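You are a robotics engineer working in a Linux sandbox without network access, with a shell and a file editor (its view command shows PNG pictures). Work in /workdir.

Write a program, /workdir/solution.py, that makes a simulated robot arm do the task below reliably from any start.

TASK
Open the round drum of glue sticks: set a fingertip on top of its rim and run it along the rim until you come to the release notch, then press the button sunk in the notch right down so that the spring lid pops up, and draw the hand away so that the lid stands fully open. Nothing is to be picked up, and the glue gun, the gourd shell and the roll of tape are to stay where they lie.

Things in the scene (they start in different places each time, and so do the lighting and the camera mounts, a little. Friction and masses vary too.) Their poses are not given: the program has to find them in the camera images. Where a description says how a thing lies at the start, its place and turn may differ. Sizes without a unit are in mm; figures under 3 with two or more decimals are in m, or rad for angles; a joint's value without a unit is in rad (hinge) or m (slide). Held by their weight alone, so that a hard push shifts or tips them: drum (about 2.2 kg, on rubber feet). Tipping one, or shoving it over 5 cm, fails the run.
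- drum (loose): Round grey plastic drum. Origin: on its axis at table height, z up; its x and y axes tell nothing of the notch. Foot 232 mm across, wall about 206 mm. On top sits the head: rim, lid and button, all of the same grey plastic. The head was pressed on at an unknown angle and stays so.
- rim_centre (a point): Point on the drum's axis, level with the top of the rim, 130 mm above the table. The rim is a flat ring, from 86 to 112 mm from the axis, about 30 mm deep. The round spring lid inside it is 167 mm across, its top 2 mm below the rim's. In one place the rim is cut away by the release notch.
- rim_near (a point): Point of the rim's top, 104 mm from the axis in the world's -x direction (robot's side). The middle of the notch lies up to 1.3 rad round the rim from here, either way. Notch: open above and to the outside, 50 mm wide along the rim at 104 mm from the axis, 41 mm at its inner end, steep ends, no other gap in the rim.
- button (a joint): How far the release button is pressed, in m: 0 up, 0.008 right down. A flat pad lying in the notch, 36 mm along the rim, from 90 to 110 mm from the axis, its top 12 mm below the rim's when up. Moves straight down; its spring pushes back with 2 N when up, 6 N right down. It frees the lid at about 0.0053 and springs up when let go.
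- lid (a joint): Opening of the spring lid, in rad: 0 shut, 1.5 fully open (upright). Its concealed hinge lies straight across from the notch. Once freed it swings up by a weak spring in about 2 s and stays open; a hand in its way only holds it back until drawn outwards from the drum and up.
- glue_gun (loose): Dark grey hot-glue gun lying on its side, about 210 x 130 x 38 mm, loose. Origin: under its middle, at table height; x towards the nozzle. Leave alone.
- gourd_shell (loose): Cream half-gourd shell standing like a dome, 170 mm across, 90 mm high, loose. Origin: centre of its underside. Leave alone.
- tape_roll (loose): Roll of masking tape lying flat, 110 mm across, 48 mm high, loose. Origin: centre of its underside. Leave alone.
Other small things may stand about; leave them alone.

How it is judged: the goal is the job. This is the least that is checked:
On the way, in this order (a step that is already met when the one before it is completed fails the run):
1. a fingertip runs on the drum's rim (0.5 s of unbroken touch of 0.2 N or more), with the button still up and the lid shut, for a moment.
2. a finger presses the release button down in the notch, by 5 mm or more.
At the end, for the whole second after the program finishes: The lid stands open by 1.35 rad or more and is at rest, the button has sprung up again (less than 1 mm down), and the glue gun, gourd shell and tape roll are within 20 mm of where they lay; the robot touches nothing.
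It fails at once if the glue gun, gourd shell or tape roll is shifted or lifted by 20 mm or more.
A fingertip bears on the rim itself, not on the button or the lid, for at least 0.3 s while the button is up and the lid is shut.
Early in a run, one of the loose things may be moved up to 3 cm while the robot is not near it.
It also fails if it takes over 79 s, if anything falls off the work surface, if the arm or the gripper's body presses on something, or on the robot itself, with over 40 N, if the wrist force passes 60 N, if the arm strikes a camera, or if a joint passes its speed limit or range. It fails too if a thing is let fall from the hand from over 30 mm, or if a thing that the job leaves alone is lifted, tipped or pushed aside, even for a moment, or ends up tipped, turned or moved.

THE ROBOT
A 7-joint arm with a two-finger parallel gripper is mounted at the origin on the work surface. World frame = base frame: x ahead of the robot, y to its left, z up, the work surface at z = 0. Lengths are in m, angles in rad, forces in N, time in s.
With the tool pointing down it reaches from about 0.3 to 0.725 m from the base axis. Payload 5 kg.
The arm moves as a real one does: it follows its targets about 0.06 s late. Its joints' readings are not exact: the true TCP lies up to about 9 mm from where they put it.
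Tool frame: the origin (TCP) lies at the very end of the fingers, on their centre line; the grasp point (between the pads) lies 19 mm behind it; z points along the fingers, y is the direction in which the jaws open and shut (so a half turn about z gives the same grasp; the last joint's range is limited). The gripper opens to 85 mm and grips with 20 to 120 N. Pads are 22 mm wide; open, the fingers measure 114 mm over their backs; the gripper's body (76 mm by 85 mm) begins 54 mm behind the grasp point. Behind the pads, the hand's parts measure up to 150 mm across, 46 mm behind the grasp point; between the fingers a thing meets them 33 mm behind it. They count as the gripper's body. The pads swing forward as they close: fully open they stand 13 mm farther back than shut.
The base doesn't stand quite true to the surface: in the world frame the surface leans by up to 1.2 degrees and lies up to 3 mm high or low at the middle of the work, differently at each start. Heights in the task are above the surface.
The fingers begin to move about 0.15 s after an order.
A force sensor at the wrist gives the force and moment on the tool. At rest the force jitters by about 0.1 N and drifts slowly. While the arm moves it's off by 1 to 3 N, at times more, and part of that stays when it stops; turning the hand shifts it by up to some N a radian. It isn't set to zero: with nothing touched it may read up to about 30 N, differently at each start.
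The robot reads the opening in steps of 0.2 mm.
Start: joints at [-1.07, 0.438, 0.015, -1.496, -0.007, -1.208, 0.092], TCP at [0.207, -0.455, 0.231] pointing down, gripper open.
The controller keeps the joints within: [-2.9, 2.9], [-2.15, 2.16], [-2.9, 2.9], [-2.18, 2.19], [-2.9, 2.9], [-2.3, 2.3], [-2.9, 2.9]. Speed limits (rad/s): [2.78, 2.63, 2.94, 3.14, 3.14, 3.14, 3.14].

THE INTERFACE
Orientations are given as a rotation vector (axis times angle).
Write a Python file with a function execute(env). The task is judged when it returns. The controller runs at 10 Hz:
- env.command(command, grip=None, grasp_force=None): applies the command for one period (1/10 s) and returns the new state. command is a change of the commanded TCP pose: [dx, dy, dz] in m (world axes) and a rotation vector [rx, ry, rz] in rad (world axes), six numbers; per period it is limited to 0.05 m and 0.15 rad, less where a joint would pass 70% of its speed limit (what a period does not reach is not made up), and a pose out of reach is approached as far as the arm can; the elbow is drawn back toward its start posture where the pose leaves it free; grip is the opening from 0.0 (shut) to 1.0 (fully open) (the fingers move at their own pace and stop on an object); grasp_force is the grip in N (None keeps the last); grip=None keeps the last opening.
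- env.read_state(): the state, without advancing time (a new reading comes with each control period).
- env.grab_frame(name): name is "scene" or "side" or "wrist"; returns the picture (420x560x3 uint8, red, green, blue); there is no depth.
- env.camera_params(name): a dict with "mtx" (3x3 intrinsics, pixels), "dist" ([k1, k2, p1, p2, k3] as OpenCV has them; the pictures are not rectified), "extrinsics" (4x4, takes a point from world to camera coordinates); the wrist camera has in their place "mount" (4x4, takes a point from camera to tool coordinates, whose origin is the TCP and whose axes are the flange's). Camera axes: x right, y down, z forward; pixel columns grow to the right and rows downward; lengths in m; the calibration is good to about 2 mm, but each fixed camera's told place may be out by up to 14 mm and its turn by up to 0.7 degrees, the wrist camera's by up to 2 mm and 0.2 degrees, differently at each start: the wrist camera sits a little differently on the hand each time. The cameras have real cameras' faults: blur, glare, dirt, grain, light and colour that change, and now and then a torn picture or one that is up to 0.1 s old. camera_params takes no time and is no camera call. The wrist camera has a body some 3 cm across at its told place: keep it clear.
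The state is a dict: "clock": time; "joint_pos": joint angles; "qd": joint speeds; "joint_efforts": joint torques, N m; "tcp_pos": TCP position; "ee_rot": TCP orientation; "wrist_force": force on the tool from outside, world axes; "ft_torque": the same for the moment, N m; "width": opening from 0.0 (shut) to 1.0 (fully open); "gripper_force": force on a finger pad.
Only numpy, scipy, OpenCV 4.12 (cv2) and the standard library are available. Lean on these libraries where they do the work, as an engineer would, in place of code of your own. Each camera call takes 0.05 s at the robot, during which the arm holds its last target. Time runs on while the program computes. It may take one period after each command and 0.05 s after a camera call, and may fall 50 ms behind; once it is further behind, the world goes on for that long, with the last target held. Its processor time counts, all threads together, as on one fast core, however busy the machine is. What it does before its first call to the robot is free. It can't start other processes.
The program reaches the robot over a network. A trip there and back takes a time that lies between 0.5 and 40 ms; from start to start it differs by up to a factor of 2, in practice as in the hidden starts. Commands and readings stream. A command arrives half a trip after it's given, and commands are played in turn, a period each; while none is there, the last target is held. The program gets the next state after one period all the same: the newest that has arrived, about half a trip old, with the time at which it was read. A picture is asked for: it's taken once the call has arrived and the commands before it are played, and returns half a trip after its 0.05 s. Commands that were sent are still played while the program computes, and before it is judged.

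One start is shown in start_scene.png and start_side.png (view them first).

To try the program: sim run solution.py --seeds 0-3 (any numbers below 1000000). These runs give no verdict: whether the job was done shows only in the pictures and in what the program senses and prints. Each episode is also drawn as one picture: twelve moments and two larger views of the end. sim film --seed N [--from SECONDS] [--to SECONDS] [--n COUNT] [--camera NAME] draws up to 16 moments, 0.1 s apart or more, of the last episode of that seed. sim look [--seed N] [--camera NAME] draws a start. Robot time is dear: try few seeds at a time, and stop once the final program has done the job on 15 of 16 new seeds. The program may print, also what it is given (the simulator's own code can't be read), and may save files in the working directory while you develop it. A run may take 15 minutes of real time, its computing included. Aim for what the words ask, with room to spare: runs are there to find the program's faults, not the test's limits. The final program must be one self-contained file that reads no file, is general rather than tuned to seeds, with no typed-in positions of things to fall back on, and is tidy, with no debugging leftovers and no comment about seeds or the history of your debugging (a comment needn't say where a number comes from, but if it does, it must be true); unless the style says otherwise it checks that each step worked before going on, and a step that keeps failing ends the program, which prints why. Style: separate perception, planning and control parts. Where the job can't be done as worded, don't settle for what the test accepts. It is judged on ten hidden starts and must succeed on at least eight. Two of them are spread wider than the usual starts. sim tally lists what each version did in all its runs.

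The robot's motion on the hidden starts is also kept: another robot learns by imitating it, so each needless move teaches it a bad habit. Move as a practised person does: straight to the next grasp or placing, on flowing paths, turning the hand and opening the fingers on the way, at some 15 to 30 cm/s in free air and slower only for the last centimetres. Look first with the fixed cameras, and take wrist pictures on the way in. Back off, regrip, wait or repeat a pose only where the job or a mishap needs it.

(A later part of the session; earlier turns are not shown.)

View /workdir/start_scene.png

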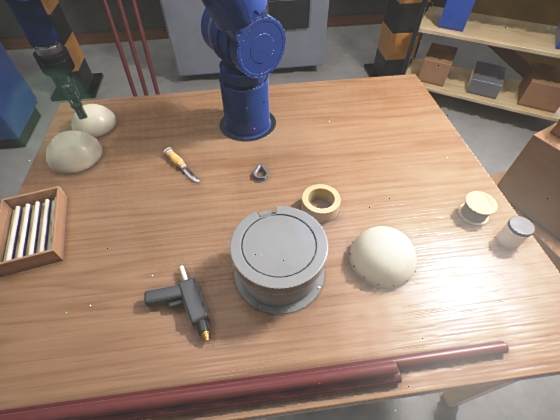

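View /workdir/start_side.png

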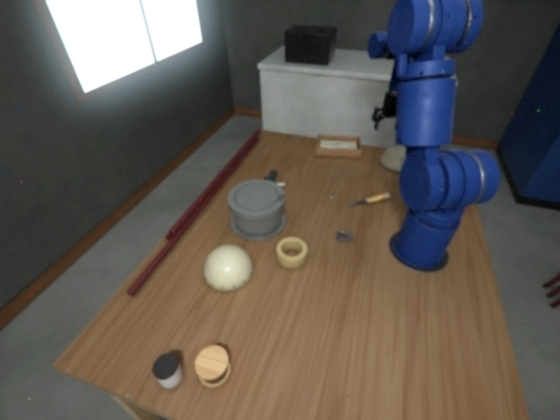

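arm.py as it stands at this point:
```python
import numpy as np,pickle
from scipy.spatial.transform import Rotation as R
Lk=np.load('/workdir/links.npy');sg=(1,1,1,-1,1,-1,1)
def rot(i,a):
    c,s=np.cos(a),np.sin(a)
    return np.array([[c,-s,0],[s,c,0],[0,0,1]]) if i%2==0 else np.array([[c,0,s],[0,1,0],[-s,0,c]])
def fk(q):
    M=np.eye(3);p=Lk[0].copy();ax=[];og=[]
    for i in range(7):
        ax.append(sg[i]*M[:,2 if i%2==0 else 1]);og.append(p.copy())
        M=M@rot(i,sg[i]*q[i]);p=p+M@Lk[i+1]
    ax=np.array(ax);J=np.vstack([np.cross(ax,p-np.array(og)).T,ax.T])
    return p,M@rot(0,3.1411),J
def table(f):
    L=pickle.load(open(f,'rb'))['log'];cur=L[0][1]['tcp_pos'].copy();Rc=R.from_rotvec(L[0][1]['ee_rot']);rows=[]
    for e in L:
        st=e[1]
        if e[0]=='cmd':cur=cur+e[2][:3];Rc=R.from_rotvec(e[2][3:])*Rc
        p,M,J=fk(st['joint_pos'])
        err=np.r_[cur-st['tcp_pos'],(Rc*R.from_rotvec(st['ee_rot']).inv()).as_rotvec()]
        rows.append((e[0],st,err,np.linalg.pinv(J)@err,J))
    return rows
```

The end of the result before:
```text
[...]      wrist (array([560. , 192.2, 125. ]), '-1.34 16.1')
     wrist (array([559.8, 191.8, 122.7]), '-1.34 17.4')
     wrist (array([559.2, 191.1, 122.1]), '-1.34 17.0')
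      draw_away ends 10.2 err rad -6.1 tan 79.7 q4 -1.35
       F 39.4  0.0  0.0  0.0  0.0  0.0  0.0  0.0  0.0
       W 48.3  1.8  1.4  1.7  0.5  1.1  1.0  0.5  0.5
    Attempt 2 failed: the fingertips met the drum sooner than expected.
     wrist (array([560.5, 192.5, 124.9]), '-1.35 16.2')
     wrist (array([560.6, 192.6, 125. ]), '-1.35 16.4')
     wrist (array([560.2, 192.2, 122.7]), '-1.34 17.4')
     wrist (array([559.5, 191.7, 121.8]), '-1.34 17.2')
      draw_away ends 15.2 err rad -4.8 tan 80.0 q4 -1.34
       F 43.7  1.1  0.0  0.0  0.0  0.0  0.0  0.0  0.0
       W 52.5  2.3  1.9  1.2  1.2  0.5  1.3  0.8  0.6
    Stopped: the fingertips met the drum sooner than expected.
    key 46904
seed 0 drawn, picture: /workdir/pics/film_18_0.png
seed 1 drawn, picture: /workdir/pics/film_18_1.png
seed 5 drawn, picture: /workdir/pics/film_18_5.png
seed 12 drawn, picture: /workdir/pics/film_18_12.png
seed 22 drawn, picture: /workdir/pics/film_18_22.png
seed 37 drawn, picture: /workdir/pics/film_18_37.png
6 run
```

```bash
cd /workdir; cat > t7.py <<'E'
import pickle,sys,numpy as np
np.set_printoptions(precision=1,suppress=True,linewidth=200)
def dump(k,t0,t1):
    L=pickle.load(open(f'data/run_{k}.pkl','rb'))['log'];cur=L[0][1]['tcp_pos'].copy();f0=None
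    for e in L:
        st=e[1]
        if e[0]=='cmd':cur=cur+e[2][:3]
        if t0<st['clock']<t1:
            if f0 is None:f0=st['wrist_force']
            f=st['wrist_force']-f0
            print(e[0],'%.2f cz %.1f z %.1f'%(st['clock'],cur[2]*1e3,st['tcp_pos'][2]*1e3),(st['tcp_pos']-cur)*1e3,'N %.1f lat %.1f'%(2*st['gripper_force'],np.hypot(*f[:2])),'qd',st['qd'][[1,3,5]]*100,'tau',st['joint_efforts'][[1,3,5]])
if __name__=='__main__':
    dump(89752,1.9,5.9);print();dump(46904,2.9,4.6)
    import glob
    for f in glob.glob('data/run_*'):
        L=pickle.load(open(f,'rb'))['log'];f0=L[0][1]['wrist_force']
        r=[np.hypot(*(e[1]['wrist_force']-f0)[:2])/(2*e[1]['gripper_force']) for e in L if 3.5<e[1]['gripper_force']<6]
        print(f,np.round(np.median(r),2) if r else None)
E
python3 t7.py
```

```bash
cd /workdir; cat > t8.py <<'E'
import pickle,cv2,numpy as np
from sol_t import *
rows=[]
for k,idx in((46904,(0,1,2)),(89752,(0,1,2)),(65176,(0,1,2))):
    d=pickle.load(open(f'data/run_{k}.pkl','rb'))
    ims=[e[3][...,::-1] for e in d['log'] if e[0]=='img' and e[2]=='wrist']
    rows.append(np.hstack([ims[i] for i in idx]))
cv2.imwrite('m.png',np.vstack(rows))
E
python3 t8.py
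```

View /workdir/m.png

```text
cmd 1.96 cz 225.0 z 228.1 [-4.8 -6.9  3.1] N 0.0 lat 0.0 qd [ -2.8 -16.4  21.2] tau [-60.5   3.2   5.8]
cmd 2.06 cz 218.5 z 223.6 [-3.3 -5.2  5.1] N 0.0 lat 0.3 qd [ -0.  -17.8  25.1] tau [-40.6   4.6   5.9]
cmd 2.16 cz 210.3 z 218.8 [-0.5 -2.4  8.5] N 0.0 lat 1.0 qd [  1.1 -17.   28.8] tau [17.8  4.8  6.1]
img 2.23 cz 210.3 z 214.9 [2.8 1.8 4.7] N 0.0 lat 1.1 qd [  4.6 -12.2  13.3] tau [ 2.3 16.9  3.7]
read 2.23 cz 210.3 z 214.9 [2.8 1.8 4.7] N 0.0 lat 1.1 qd [  4.6 -12.2  13.3] tau [ 2.3 16.9  3.7]
cmd 2.33 cz 200.4 z 210.6 [ 0.3 -0.1 10.2] N 0.0 lat 0.8 qd [11.6 -5.  29.5] tau [47.8 -0.1  6.8]
cmd 2.42 cz 189.6 z 200.6 [ 0.5 -2.  11.1] N 0.0 lat 0.4 qd [ 22.6 -12.3  29.7] tau [27.3  2.   5.8]
img 2.49 cz 189.6 z 191.4 [-0.1 -0.6  1.9] N 0.0 lat 1.1 qd [20.  -9.4 12.4] tau [-54.9  13.8   3.6]
read 2.49 cz 189.6 z 191.4 [-0.1 -0.6  1.9] N 0.0 lat 1.1 qd [20.  -9.4 12.4] tau [-54.9  13.8   3.6]
cmd 2.59 cz 178.2 z 184.1 [-1.7  0.3  5.9] N 0.0 lat 0.8 qd [11.5 -4.2 30.1] tau [16.9  1.4  6.9]
cmd 2.69 cz 166.9 z 175.9 [ 0.9 -0.5  8.9] N 0.0 lat 1.2 qd [19.1 -9.7 29.2] tau [24.1  1.8  5.7]
cmd 2.79 cz 156.4 z 163.8 [-0.5 -0.4  7.4] N 0.0 lat 0.6 qd [22.1 -9.  27.7] tau [0.8 5.9 5.9]
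cmd 2.89 cz 147.1 z 152.4 [-1.3 -0.3  5.2] N 0.0 lat 0.3 qd [19.6 -5.9 24.5] tau [-14.7   5.9   5.7]
cmd 2.99 cz 139.1 z 143.3 [ 1.5 -2.6  4.3] N 0.0 lat 1.0 qd [ 13.1 -10.1  25.6] tau [-32.9  -2.5   5.7]
cmd 3.09 cz 133.4 z 136.1 [ 1.  -3.4  2.7] N 0.0 lat 1.1 qd [  6.9 -12.3  18.9] tau [-22.2   5.    5.7]
cmd 3.19 cz 130.8 z 131.5 [ 0.1 -3.5  0.7] N 0.0 lat 0.0 qd [ 2.8 -7.6 11.4] tau [-23.8   6.1   5.5]
cmd 3.29 cz 130.0 z 129.8 [ 0.4 -3.6 -0.3] N 0.9 lat 0.8 qd [-0.  -4.8  6.9] tau [-26.2   3.7   5.4]
cmd 3.39 cz 129.4 z 129.2 [ 1.6 -4.5 -0.2] N 8.4 lat 6.3 qd [-0.1 -3.6  7.9] tau [-35.1  -2.1   3.3]
cmd 3.49 cz 129.4 z 129.0 [ 2.7 -6.  -0.4] N 14.5 lat 15.7 qd [-0.1 -3.2  6.6] tau [-49.8  -6.9   1.1]
cmd 3.59 cz 129.6 z 128.7 [ 3.1 -7.2 -0.9] N 23.8 lat 17.7 qd [-0.1 -2.9  4.2] tau [-67.1 -10.9   0.1]
cmd 3.69 cz 130.2 z 128.6 [ 3.4 -8.1 -1.6] N 26.8 lat 19.7 qd [-1.3 -3.3  1.3] tau [-77.8 -13.7  -0.6]
cmd 3.79 cz 130.9 z 128.8 [ 2.6 -7.7 -2.1] N 20.9 lat 16.6 qd [-2.9 -5.  -0.2] tau [-74.2 -10.    0.6]
cmd 3.89 cz 131.4 z 128.9 [ 1.6 -6.8 -2.5] N 16.0 lat 13.6 qd [-2.4 -4.7 -0.1] tau [-72.7  -6.7   1.9]
cmd 3.99 cz 131.7 z 129.0 [ 0.8 -6.3 -2.6] N 13.8 lat 9.5 qd [-1.8 -4.8  4.1] tau [-74.2  -5.3   2.5]
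cmd 4.09 cz 131.9 z 129.1 [ 0.7 -6.1 -2.8] N 12.8 lat 11.7 qd [-1.6 -4.   0.9] tau [-76.   -4.7   2.2]
cmd 4.19 cz 132.0 z 129.1 [ 0.4 -5.9 -2.9] N 11.8 lat 11.7 qd [-1.4 -3.7  0.5] tau [-76.5  -4.2   2.6]
cmd 4.29 cz 132.1 z 129.1 [ 0.1 -6.  -3. ] N 11.9 lat 10.6 qd [-1.  -3.9  1.7] tau [-77.2  -3.4   2.7]
cmd 4.39 cz 132.2 z 129.1 [-0.4 -6.  -3.1] N 12.0 lat 11.3 qd [-0.9 -3.5  1.7] tau [-77.6  -2.7   3. ]
cmd 4.49 cz 132.4 z 129.2 [-0.7 -5.9 -3.2] N 10.9 lat 10.1 qd [-0.8 -3.4  1.6] tau [-77.7  -2.1   3.3]
cmd 4.59 cz 132.4 z 129.2 [-1.1 -5.9 -3.2] N 10.1 lat 10.7 qd [-0.5 -3.1  1.5] tau [-77.6  -1.4   3.6]
cmd 4.69 cz 132.5 z 129.2 [-1.4 -5.8 -3.3] N 10.1 lat 10.3 qd [-0.5 -2.8  1.4] tau [-77.7  -1.    3.7]
cmd 4.79 cz 132.5 z 129.2 [-1.7 -5.8 -3.3] N 10.0 lat 10.0 qd [-0.1 -2.4  1.3] tau [-77.8  -0.6   4. ]
cmd 4.89 cz 132.5 z 129.2 [-1.7 -5.6 -3.3] N 7.4 lat 6.8 qd [ 0.  -2.   1.1] tau [-76.5  -0.8   4.1]
cmd 4.99 cz 132.4 z 129.3 [-1.8 -5.3 -3.2] N 6.1 lat 6.0 qd [-0.  -1.9  1.3] tau [-71.8   0.    4.4]
cmd 5.09 cz 132.3 z 129.4 [-1.9 -5.  -2.9] N 4.2 lat 4.5 qd [ 0.  -1.7  1.1] tau [-64.6   1.1   4.8]
cmd 5.19 cz 132.0 z 129.5 [-2.  -4.6 -2.5] N 1.9 lat 2.8 qd [-0.1 -1.5  1.1] tau [-54.    2.1   5.1]
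cmd 5.29 cz 131.5 z 129.6 [-1.2 -4.4 -1.9] N 0.8 lat 1.7 qd [-0.1 -3.   3.5] tau [-48.4   0.6   5.5]
cmd 5.39 cz 130.7 z 129.3 [ 0.1 -4.9 -1.5] N 5.5 lat 5.8 qd [-0.1 -5.4  6.8] tau [-54.5  -1.7   4.5]
cmd 5.49 cz 130.6 z 128.9 [ 1.1 -6.8 -1.6] N 15.1 lat 14.8 qd [ 0.  -4.7  5.7] tau [-71.1  -5.5   2.1]
cmd 5.59 cz 130.8 z 128.8 [ 1.1 -8.2 -2. ] N 19.7 lat 16.6 qd [-1.2 -4.6  2.2] tau [-77.7  -7.7   1.2]
cmd 5.69 cz 131.2 z 128.9 [-0.3 -6.8 -2.2] N 14.4 lat 13.4 qd [-1.1 -3.  -0.1] tau [-68.7  -2.6   1.8]
cmd 5.79 cz 131.4 z 129.0 [-0.8 -4.8 -2.4] N 12.1 lat 9.0 qd [-0.1 -0.6 -2.1] tau [-69.3  -0.3   1.5]
cmd 5.89 cz 132.8 z 129.1 [ 0.3 -3.4 -3.8] N 9.5 lat 0.9 qd [-1.6 -0.5  0.3] tau [-90.   -0.9  -0.7]

cmd 2.96 cz 230.8 z 234.8 [  4.7 -14.5   4. ] N 0.0 lat 0.0 qd [  4.8   6.  -10.3] tau [-10.3  32.   -5.3]
cmd 3.06 cz 229.2 z 234.4 [  4.9 -11.4   5.2] N 0.0 lat 0.7 qd [ 5.4  4.5 -5.8] tau [-5.5 29.5 -5.2]
cmd 3.16 cz 225.0 z 232.4 [ 4.5 -8.   7.4] N 0.0 lat 1.1 qd [ 7.6 -0.1  0.1] tau [-0.3 27.2 -4.2]
cmd 3.26 cz 218.5 z 228.3 [ 3.1 -4.8  9.8] N 0.0 lat 2.3 qd [ 9.9 -0.   0. ] tau [-1.6 13.8  2.9]
cmd 3.36 cz 210.3 z 222.4 [ 2.6  0.9 12.2] N 0.0 lat 1.5 qd [13.  -4.8 20. ] tau [ 8.7 -2.2  5.1]
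img 3.42 cz 210.3 z 217.0 [0.7 6.8 6.7] N 0.0 lat 3.0 qd [13.7 -8.5 10.5] tau [-28.    6.4   3.4]
read 3.42 cz 210.3 z 217.0 [0.7 6.8 6.7] N 0.0 lat 3.0 qd [13.7 -8.5 10.5] tau [-28.    6.4   3.4]
cmd 3.52 cz 200.4 z 209.4 [0.7 0.2 9. ] N 0.0 lat 1.1 qd [11.9 -6.7 20.8] tau [10.9  3.1  5.8]
cmd 3.62 cz 189.6 z 199.4 [ 2.  -1.9  9.8] N 0.0 lat 1.7 qd [ 17.9 -10.7  25.3] tau [5.3 2.1 5.2]
img 3.67 cz 189.6 z 192.3 [ 0.8 -0.8  2.7] N 0.0 lat 1.8 qd [16.7 -9.5 14.4] tau [-49.2  11.5   3.1]
read 3.67 cz 189.6 z 192.3 [ 0.8 -0.8  2.7] N 0.0 lat 1.8 qd [16.7 -9.5 14.4] tau [-49.2  11.5   3.1]
cmd 3.77 cz 178.3 z 184.9 [-0.4 -1.6  6.6] N 0.0 lat 0.7 qd [10.1 -5.9 26.7] tau [0.2 0.6 6. ]
cmd 3.88 cz 167.1 z 175.8 [ 1.1 -0.2  8.7] N 0.0 lat 1.0 qd [ 15.6 -11.2  26.7] tau [7.1 2.  5. ]
cmd 3.98 cz 156.6 z 164.0 [ 0.3 -1.3  7.4] N 0.0 lat 0.6 qd [ 18.1 -10.1  25.3] tau [-10.6   6.    5.1]
cmd 4.08 cz 147.4 z 152.9 [-0.2 -1.7  5.5] N 0.0 lat 0.7 qd [16.1 -6.9 22.3] tau [-23.1   5.9   5. ]
cmd 4.17 cz 139.4 z 144.2 [-0.8 -4.5  4.8] N 0.0 lat 0.8 qd [16.7 -0.2 15.3] tau [ 0.  18.7  4.8]
cmd 4.28 cz 133.8 z 136.0 [-2.6 -7.   2.2] N 0.0 lat 2.0 qd [18.2  4.2  8.7] tau [-17.9  36.7   4.8]
cmd 4.38 cz 131.2 z 130.4 [-3.6 -7.5 -0.9] N 2.0 lat 1.7 qd [14.3 12.9  0.2] tau [-33.7  33.5   4.7]
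cmd 4.47 cz 132.7 z 129.0 [-2.3 -6.7 -3.7] N 37.5 lat 26.6 qd [ 3.3  6.1 -3. ] tau [-53.1  28.2   4.6]
cmd 4.58 cz 142.7 z 130.7 [ -0.2  -8.8 -12. ] N 0.0 lat 0.4 qd [ -0.3  14.6 -15.2] tau [-114.1   41.5   -7.4]
data/run_47516.pkl 0.81
data/run_86804.pkl 0.92
data/run_107504.pkl 0.85
data/run_93530.pkl 0.83
data/run_65176.pkl 0.97
data/run_75461.pkl 0.77
data/run_89752.pkl 0.84
data/run_46904.pkl 0.35
```

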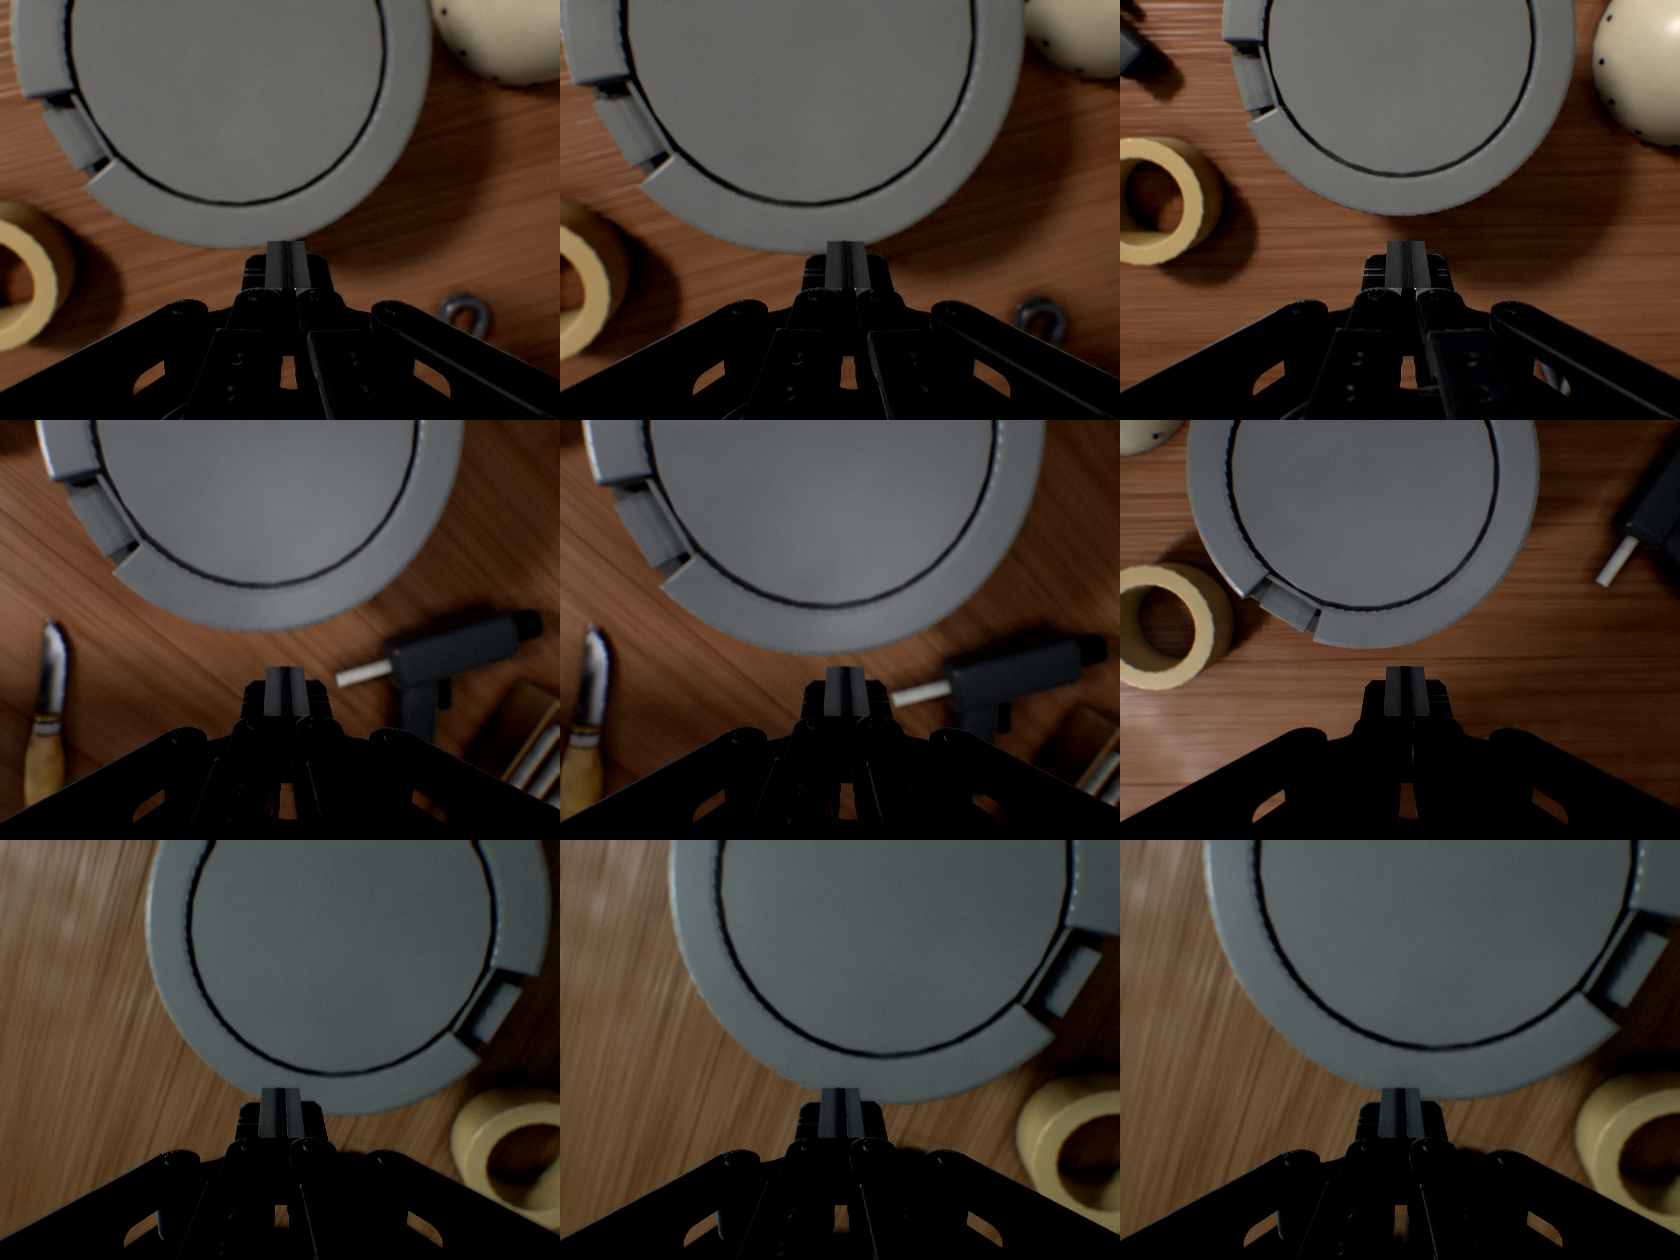

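```bash
cd /workdir; which gcc cc g++ clang tcc; python3 -c "import numba" ; python3 -c "import mujoco"; pip list 2>/dev/null | head -30
cat > fit.py <<'E'
import pickle,glob,sys,numpy as np
from arm import *
from scipy.optimize import differential_evolution
DT=.005
runs=[]
for f in sorted(glob.glob('data/run_*.pkl'))+['old/run_93530.pkl']:
    rows=[r for r in table(f) if r[0]!='read'];rows=[r for r in rows if r[1]['clock']<12.5]
    t=np.array([r[1]['clock'] for r in rows]);q=np.array([r[1]['joint_pos'] for r in rows]);qt=q+np.array([r[3] for r in rows])
    f0=None;ext=[]
    for r in rows:
        if r[1]['gripper_force']<.05: f0=r[1]['wrist_force'];ext.append(np.zeros(7))
        else: ext.append(r[4][:3].T@(r[1]['wrist_force']-f0))
    keep=np.r_[True,np.diff(t)>1e-4]
    runs.append((t[keep],q[keep],qt[keep],np.array(ext)[keep]))
T=np.arange(0,10,DT)
def simulate(P,QT,EXT,q0,fc):
    kp,w,zeta,ri,leak,lag,ff,fs,imax=[p[:,None] for p in P]
    M=kp/w**2;kd=2*zeta*w*M
    q=np.tile(q0,(len(kp),1));v=0*q;I=0*q;r=q.copy();out=[]
    for k in range(len(QT)):
        rv=(QT[k]-r)/lag;r=r+rv*DT;e=r-q
        I=np.clip(I+(kp*ri*e-I*leak)*DT,-imax*fc,imax*fc)
        p=M*v+DT*(kp*e+I+kd*ff*rv+EXT[k]);fr=fc*(1+fs*np.exp(-np.abs(v)/.01))*DT
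        v=np.sign(p)*np.maximum(np.abs(p)-fr,0)/(M+kd*DT);q=q+v*DT;out.append(q)
    return np.array(out)
if __name__=='__main__':
  for j in map(int,sys.argv[1:]):
    fc=[18,25,10,9,5,5,3][j]
    QT=np.array([np.interp(T,r[0],r[2][:,j]) for r in runs]).T;EXT=np.array([np.interp(T,r[0],r[3][:,j]) for r in runs]).T
    idx=[(np.round(r[0][r[0]<9.9]/DT).astype(int),r[1][r[0]<9.9,j]) for r in runs]
    def cost(P):
        o=simulate(P,QT,EXT,QT[0],fc)
        e=np.concatenate([o[i,:,n]-y[:,None] for n,(i,y) in enumerate(idx)])*1e3
        return np.nan_to_num(np.sqrt(e**2+.25).mean(0)-.5,nan=1e3)
    b=[(fc*40,fc*600),(8,80),(.2,2),(0,15),(0,8),(.006,.1),(0,1),(0,.6),(.1,5)]
    r=differential_evolution(cost,b,popsize=10,maxiter=110,vectorized=True,updating='deferred',polish=False,seed=1,tol=1e-3)
    print(j,'cost mrad',round(r.fun,3),np.round(r.x,3).tolist(),flush=True);np.save(f'j{j}.npy',np.r_[r.x,fc])
E
export OMP_NUM_THREADS=1; time (python3 fit.py 0 4 & python3 fit.py 1 5 & python3 fit.py 2 & python3 fit.py 3 & wait)
```

```text
1 cost mrad 2.097 [5268.281, 15.629, 0.452, 1.918, 0.003, 0.096, 0.889, 0.295, 4.235]
3 cost mrad 1.881 [2439.787, 19.701, 0.482, 2.373, 0.845, 0.082, 0.815, 0.557, 1.536]
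0 cost mrad 1.757 [10047.776, 15.396, 0.423, 1.299, 0.176, 0.065, 0.554, 0.324, 4.998]
2 cost mrad 2.752 [2542.557, 9.706, 1.968, 14.966, 6.948, 0.009, 0.659, 0.011, 4.27]
5 cost mrad 1.513 [1045.202, 42.623, 0.99, 0.467, 0.106, 0.042, 0.1, 0.004, 1.123]
4 cost mrad 1.631 [849.727, 66.594, 0.744, 14.23, 3.572, 0.088, 0.966, 0.188, 0.932]
which: no gcc in (/usr/local/sbin:/usr/local/bin:/usr/sbin:/usr/bin:/sbin:/bin)
which: no cc in (/usr/local/sbin:/usr/local/bin:/usr/sbin:/usr/bin:/sbin:/bin)
which: no g++ in (/usr/local/sbin:/usr/local/bin:/usr/sbin:/usr/bin:/sbin:/bin)
which: no clang in (/usr/local/sbin:/usr/local/bin:/usr/sbin:/usr/bin:/sbin:/bin)
which: no tcc in (/usr/local/sbin:/usr/local/bin:/usr/sbin:/usr/bin:/sbin:/bin)
Traceback (most recent call last):
  File "<string>", line 1, in <module>
    import numba
ModuleNotFoundError: No module named 'numba'

real	0m21.314s
user	1m0.479s
sys	0m0.290s
```

```bash
cd /workdir; python3 - <<'E'
s=open('fit.py').read()
s=s.replace("runs.append((t[keep],q[keep],qt[keep],np.array(ext)[keep]))","trip=np.mean([t[i]-t[i-1]-.05 for i in range(2,len(t)) if rows[i][0]=='img' and t[i]-t[i-1]<.095]);runs.append((t[keep],q[keep],qt[keep],np.array(ext)[keep],trip))")
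s=s.replace("np.interp(T,r[0],r[2][:,j])","np.interp(T,r[0]+r[4],r[2][:,j])")
s=s.replace("kp,w,zeta,ri,leak,lag,ff,fs,imax=","kp,w,zeta,ri,leak,lag,ff,fs,imax,bl=").replace("(.1,5)]","(.1,5),(0,.003)]")
s=s.replace("q=q+v*DT;out.append(q)","q=q+v*DT;y=np.clip(y,q-bl,q+bl);out.append(y)").replace("r=q.copy();out=[]","r=q.copy();y=q.copy();out=[]").replace("maxiter=110","maxiter=200")
open('fit.py','w').write(s)
E
export OMP_NUM_THREADS=1; (python3 fit.py 0 4 & python3 fit.py 1 5 & python3 fit.py 2 & python3 fit.py 3 & wait)
cat > t9.py <<'E'
from fit import *
import cv2
H=170;im=np.full((H*9,1800,3),255,np.uint8)
for c,j in enumerate((1,3,5)):
    P=np.load(f'j{j}.npy')
    QT=np.array([np.interp(T,r[0]+r[4],r[2][:,j]) for r in runs]).T;EXT=np.array([np.interp(T,r[0],r[3][:,j]) for r in runs]).T
    o=simulate(P[:-1,None],QT,EXT,QT[0],P[-1])[:,0]
    for n,r in enumerate(runs[:9]):
        m=r[0]<9.9;t=r[0][m];ref=np.interp(t-.06,T,QT[:,n])
        for y,col in((0*t,(200,200,200)),(r[1][m,j]-ref,(0,0,0)),(np.interp(t,T,o[:,n])-ref,(0,0,255))):
            cv2.polylines(im,[np.c_[c*600+t*60,H*n+H/2-y*6000].astype(np.int32)],False,col,1,cv2.LINE_AA)
cv2.imwrite('m.png',im);print([r[4] for r in runs])
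E
python3 t9.py
```

View /workdir/m.png

```text
3 cost mrad 1.863 [2652.505, 23.135, 0.481, 3.654, 0.01, 0.065, 0.649, 0.592, 1.932, 0.002]
1 cost mrad 2.074 [4803.637, 16.969, 0.505, 2.039, 0.001, 0.081, 0.958, 0.309, 2.116, 0.0]
2 cost mrad 2.765 [2205.33, 10.015, 1.991, 14.819, 5.813, 0.007, 0.697, 0.005, 3.823, 0.0]
0 cost mrad 1.704 [10383.897, 17.455, 0.472, 1.521, 0.014, 0.056, 0.644, 0.022, 4.976, 0.0]
5 cost mrad 1.451 [1900.237, 40.214, 1.278, 0.456, 0.035, 0.008, 0.007, 0.001, 2.272, 0.002]
4 cost mrad 1.647 [940.221, 75.638, 0.269, 14.361, 3.416, 0.074, 0.982, 0.067, 0.884, 0.0]
[np.float64(0.013883333333333659), np.float64(0.011462500000000028), np.float64(0.014584999999999914), np.float64(0.014285714285714563), np.float64(0.01665000000000054), np.float64(0.014599999999999988), np.float64(0.015283333333333357), np.float64(0.014169999999999927), np.float64(0.01669999999999998)]
```

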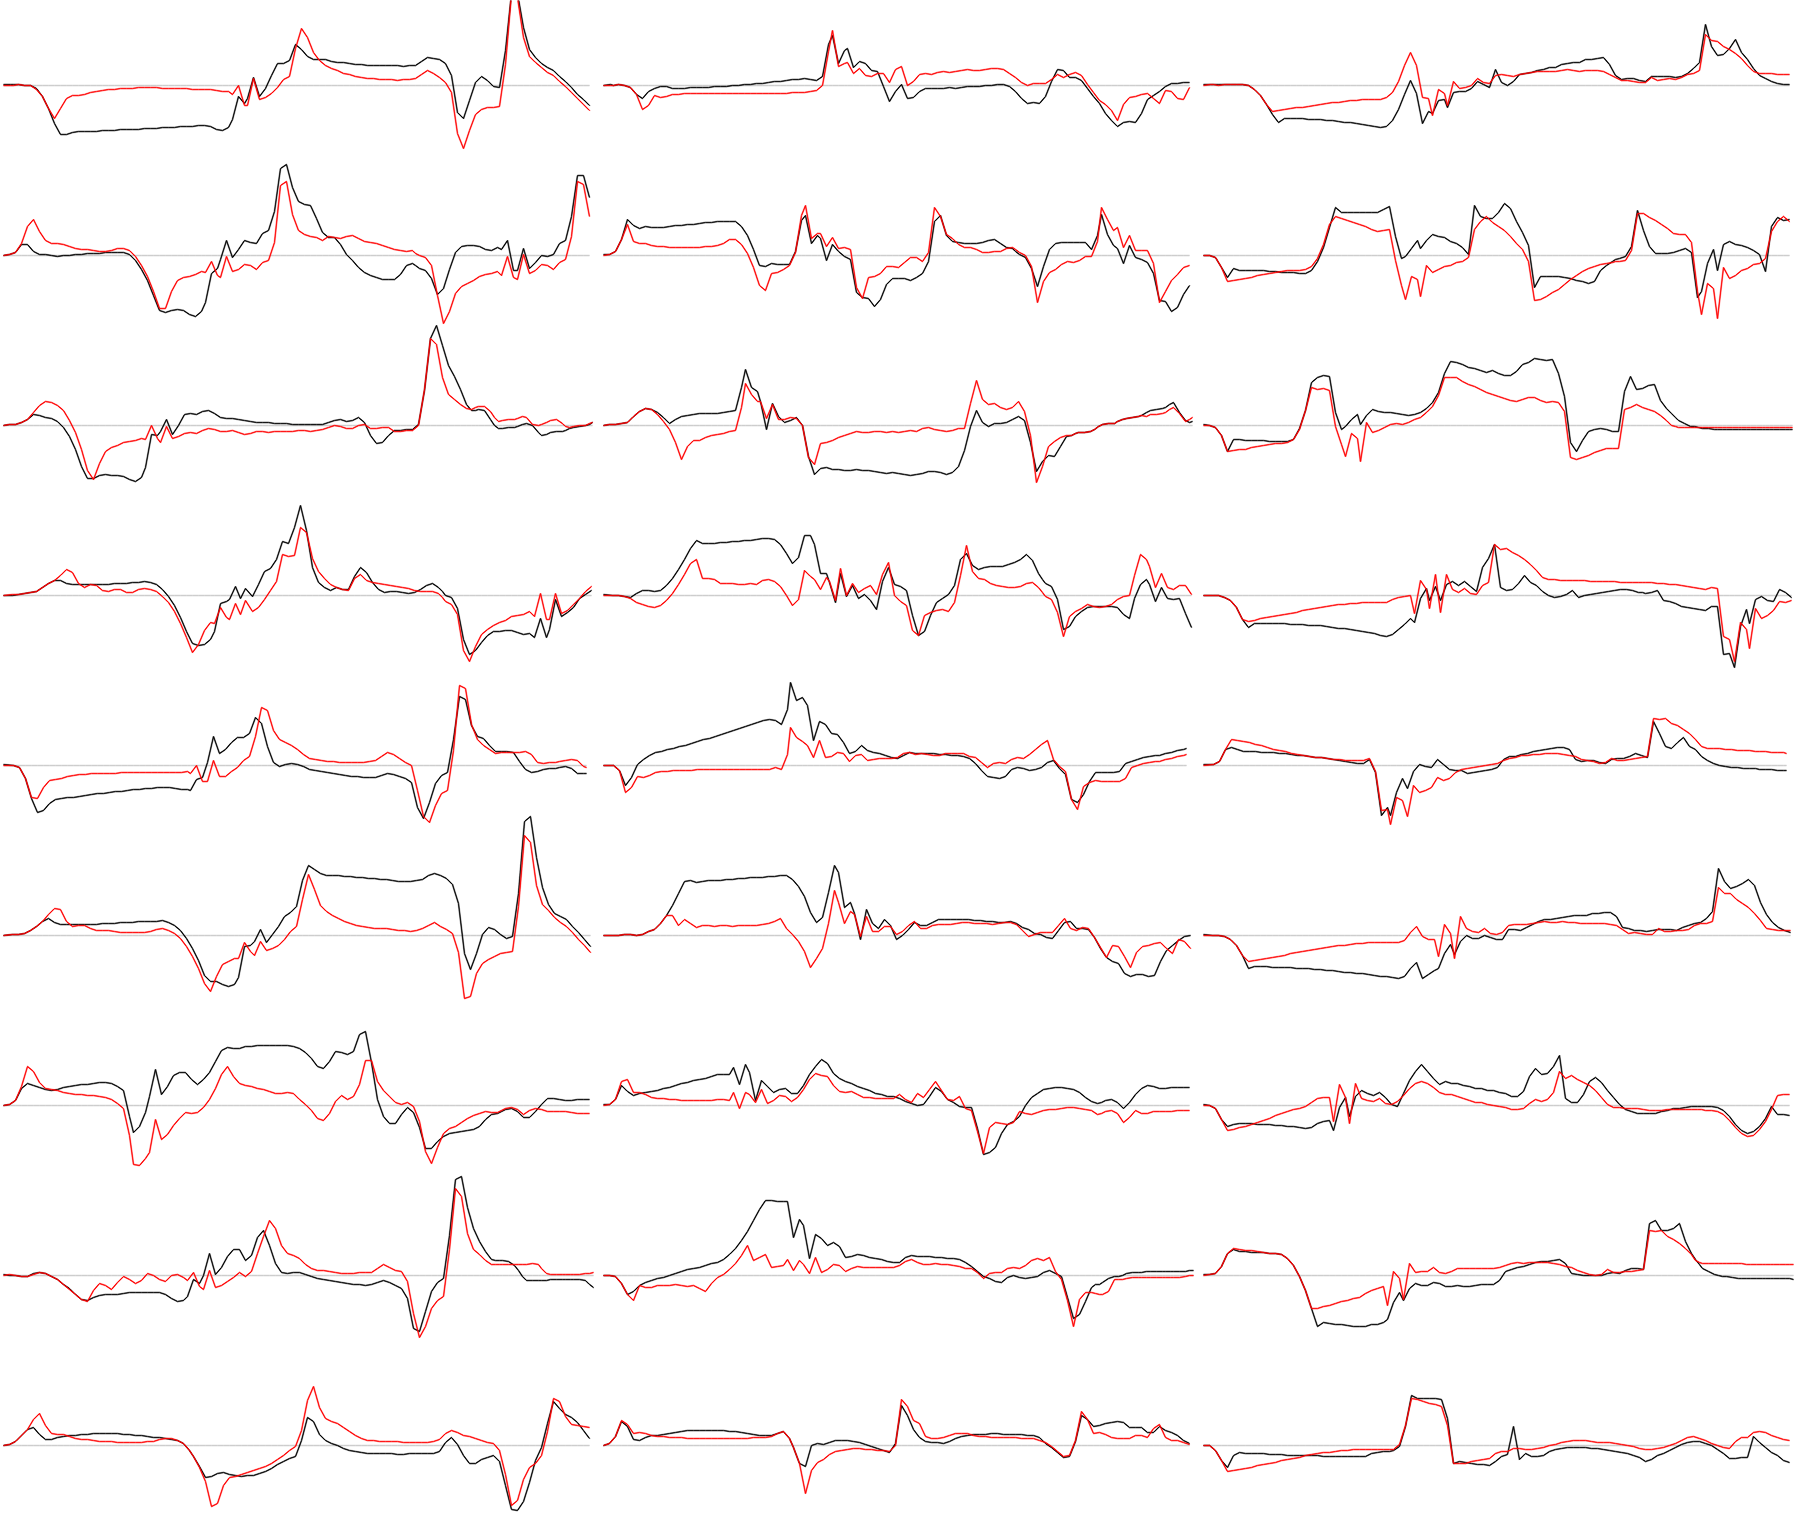

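```bash
cd /workdir; python3 - <<'E'
s=open('fit.py').read()
s=s.replace("imax,bl=","imax,v0,v1,e0,kv=").replace("(0,.003)]","(-3,0),(-3,0),(-3,-1),(0,3)]").replace("y=np.clip(y,q-bl,q+bl);out.append(y)","out.append(q)")
s=s.replace("(kp*ri*e-I*leak)*DT","(kp*ri*e*(np.abs(rv)<10**v0)*(np.abs(v)<10**v1)*(np.abs(e)<10**e0)-I*leak)*DT").replace("(0,15),(0,8)","(0,12),(0,1)").replace("kd*ff*rv+","kd*ff*rv-kv*fc*v+").replace("maxiter=200","maxiter=300")
open('fit.py','w').write(s)
E
export OMP_NUM_THREADS=1; (python3 fit.py 0 4 & python3 fit.py 1 & python3 fit.py 2 5 & python3 fit.py 3 & wait); python3 t9.py
```

View /workdir/m.png

```text
1 cost mrad 1.948 [5539.05, 14.928, 0.346, 1.686, 0.37, 0.055, 0.779, 0.261, 3.978, -0.544, -0.655, -1.925, 2.834]
3 cost mrad 1.828 [3401.448, 17.001, 0.44, 5.754, 0.003, 0.036, 0.566, 0.582, 0.855, -1.913, -0.114, -2.259, 2.642]
2 cost mrad 2.542 [1439.955, 39.897, 1.971, 10.171, 0.998, 0.039, 0.777, 0.035, 4.123, -0.475, -0.583, -1.978, 2.93]
0 cost mrad 1.619 [5189.01, 12.85, 0.452, 6.012, 0.0, 0.027, 0.634, 0.574, 1.155, -0.144, -0.278, -2.268, 1.382]
5 cost mrad 1.725 [1467.102, 22.212, 0.567, 11.996, 0.004, 0.048, 0.675, 0.282, 1.14, -2.519, -1.68, -2.211, 0.246]
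4 cost mrad 1.446 [1011.509, 72.377, 0.233, 7.605, 0.993, 0.042, 0.478, 0.217, 3.88, -0.752, -1.728, -2.184, 0.201]
[np.float64(0.013883333333333659), np.float64(0.011462500000000028), np.float64(0.014584999999999914), np.float64(0.014285714285714563), np.float64(0.01665000000000054), np.float64(0.014599999999999988), np.float64(0.015283333333333357), np.float64(0.014169999999999927), np.float64(0.01669999999999998)]
```

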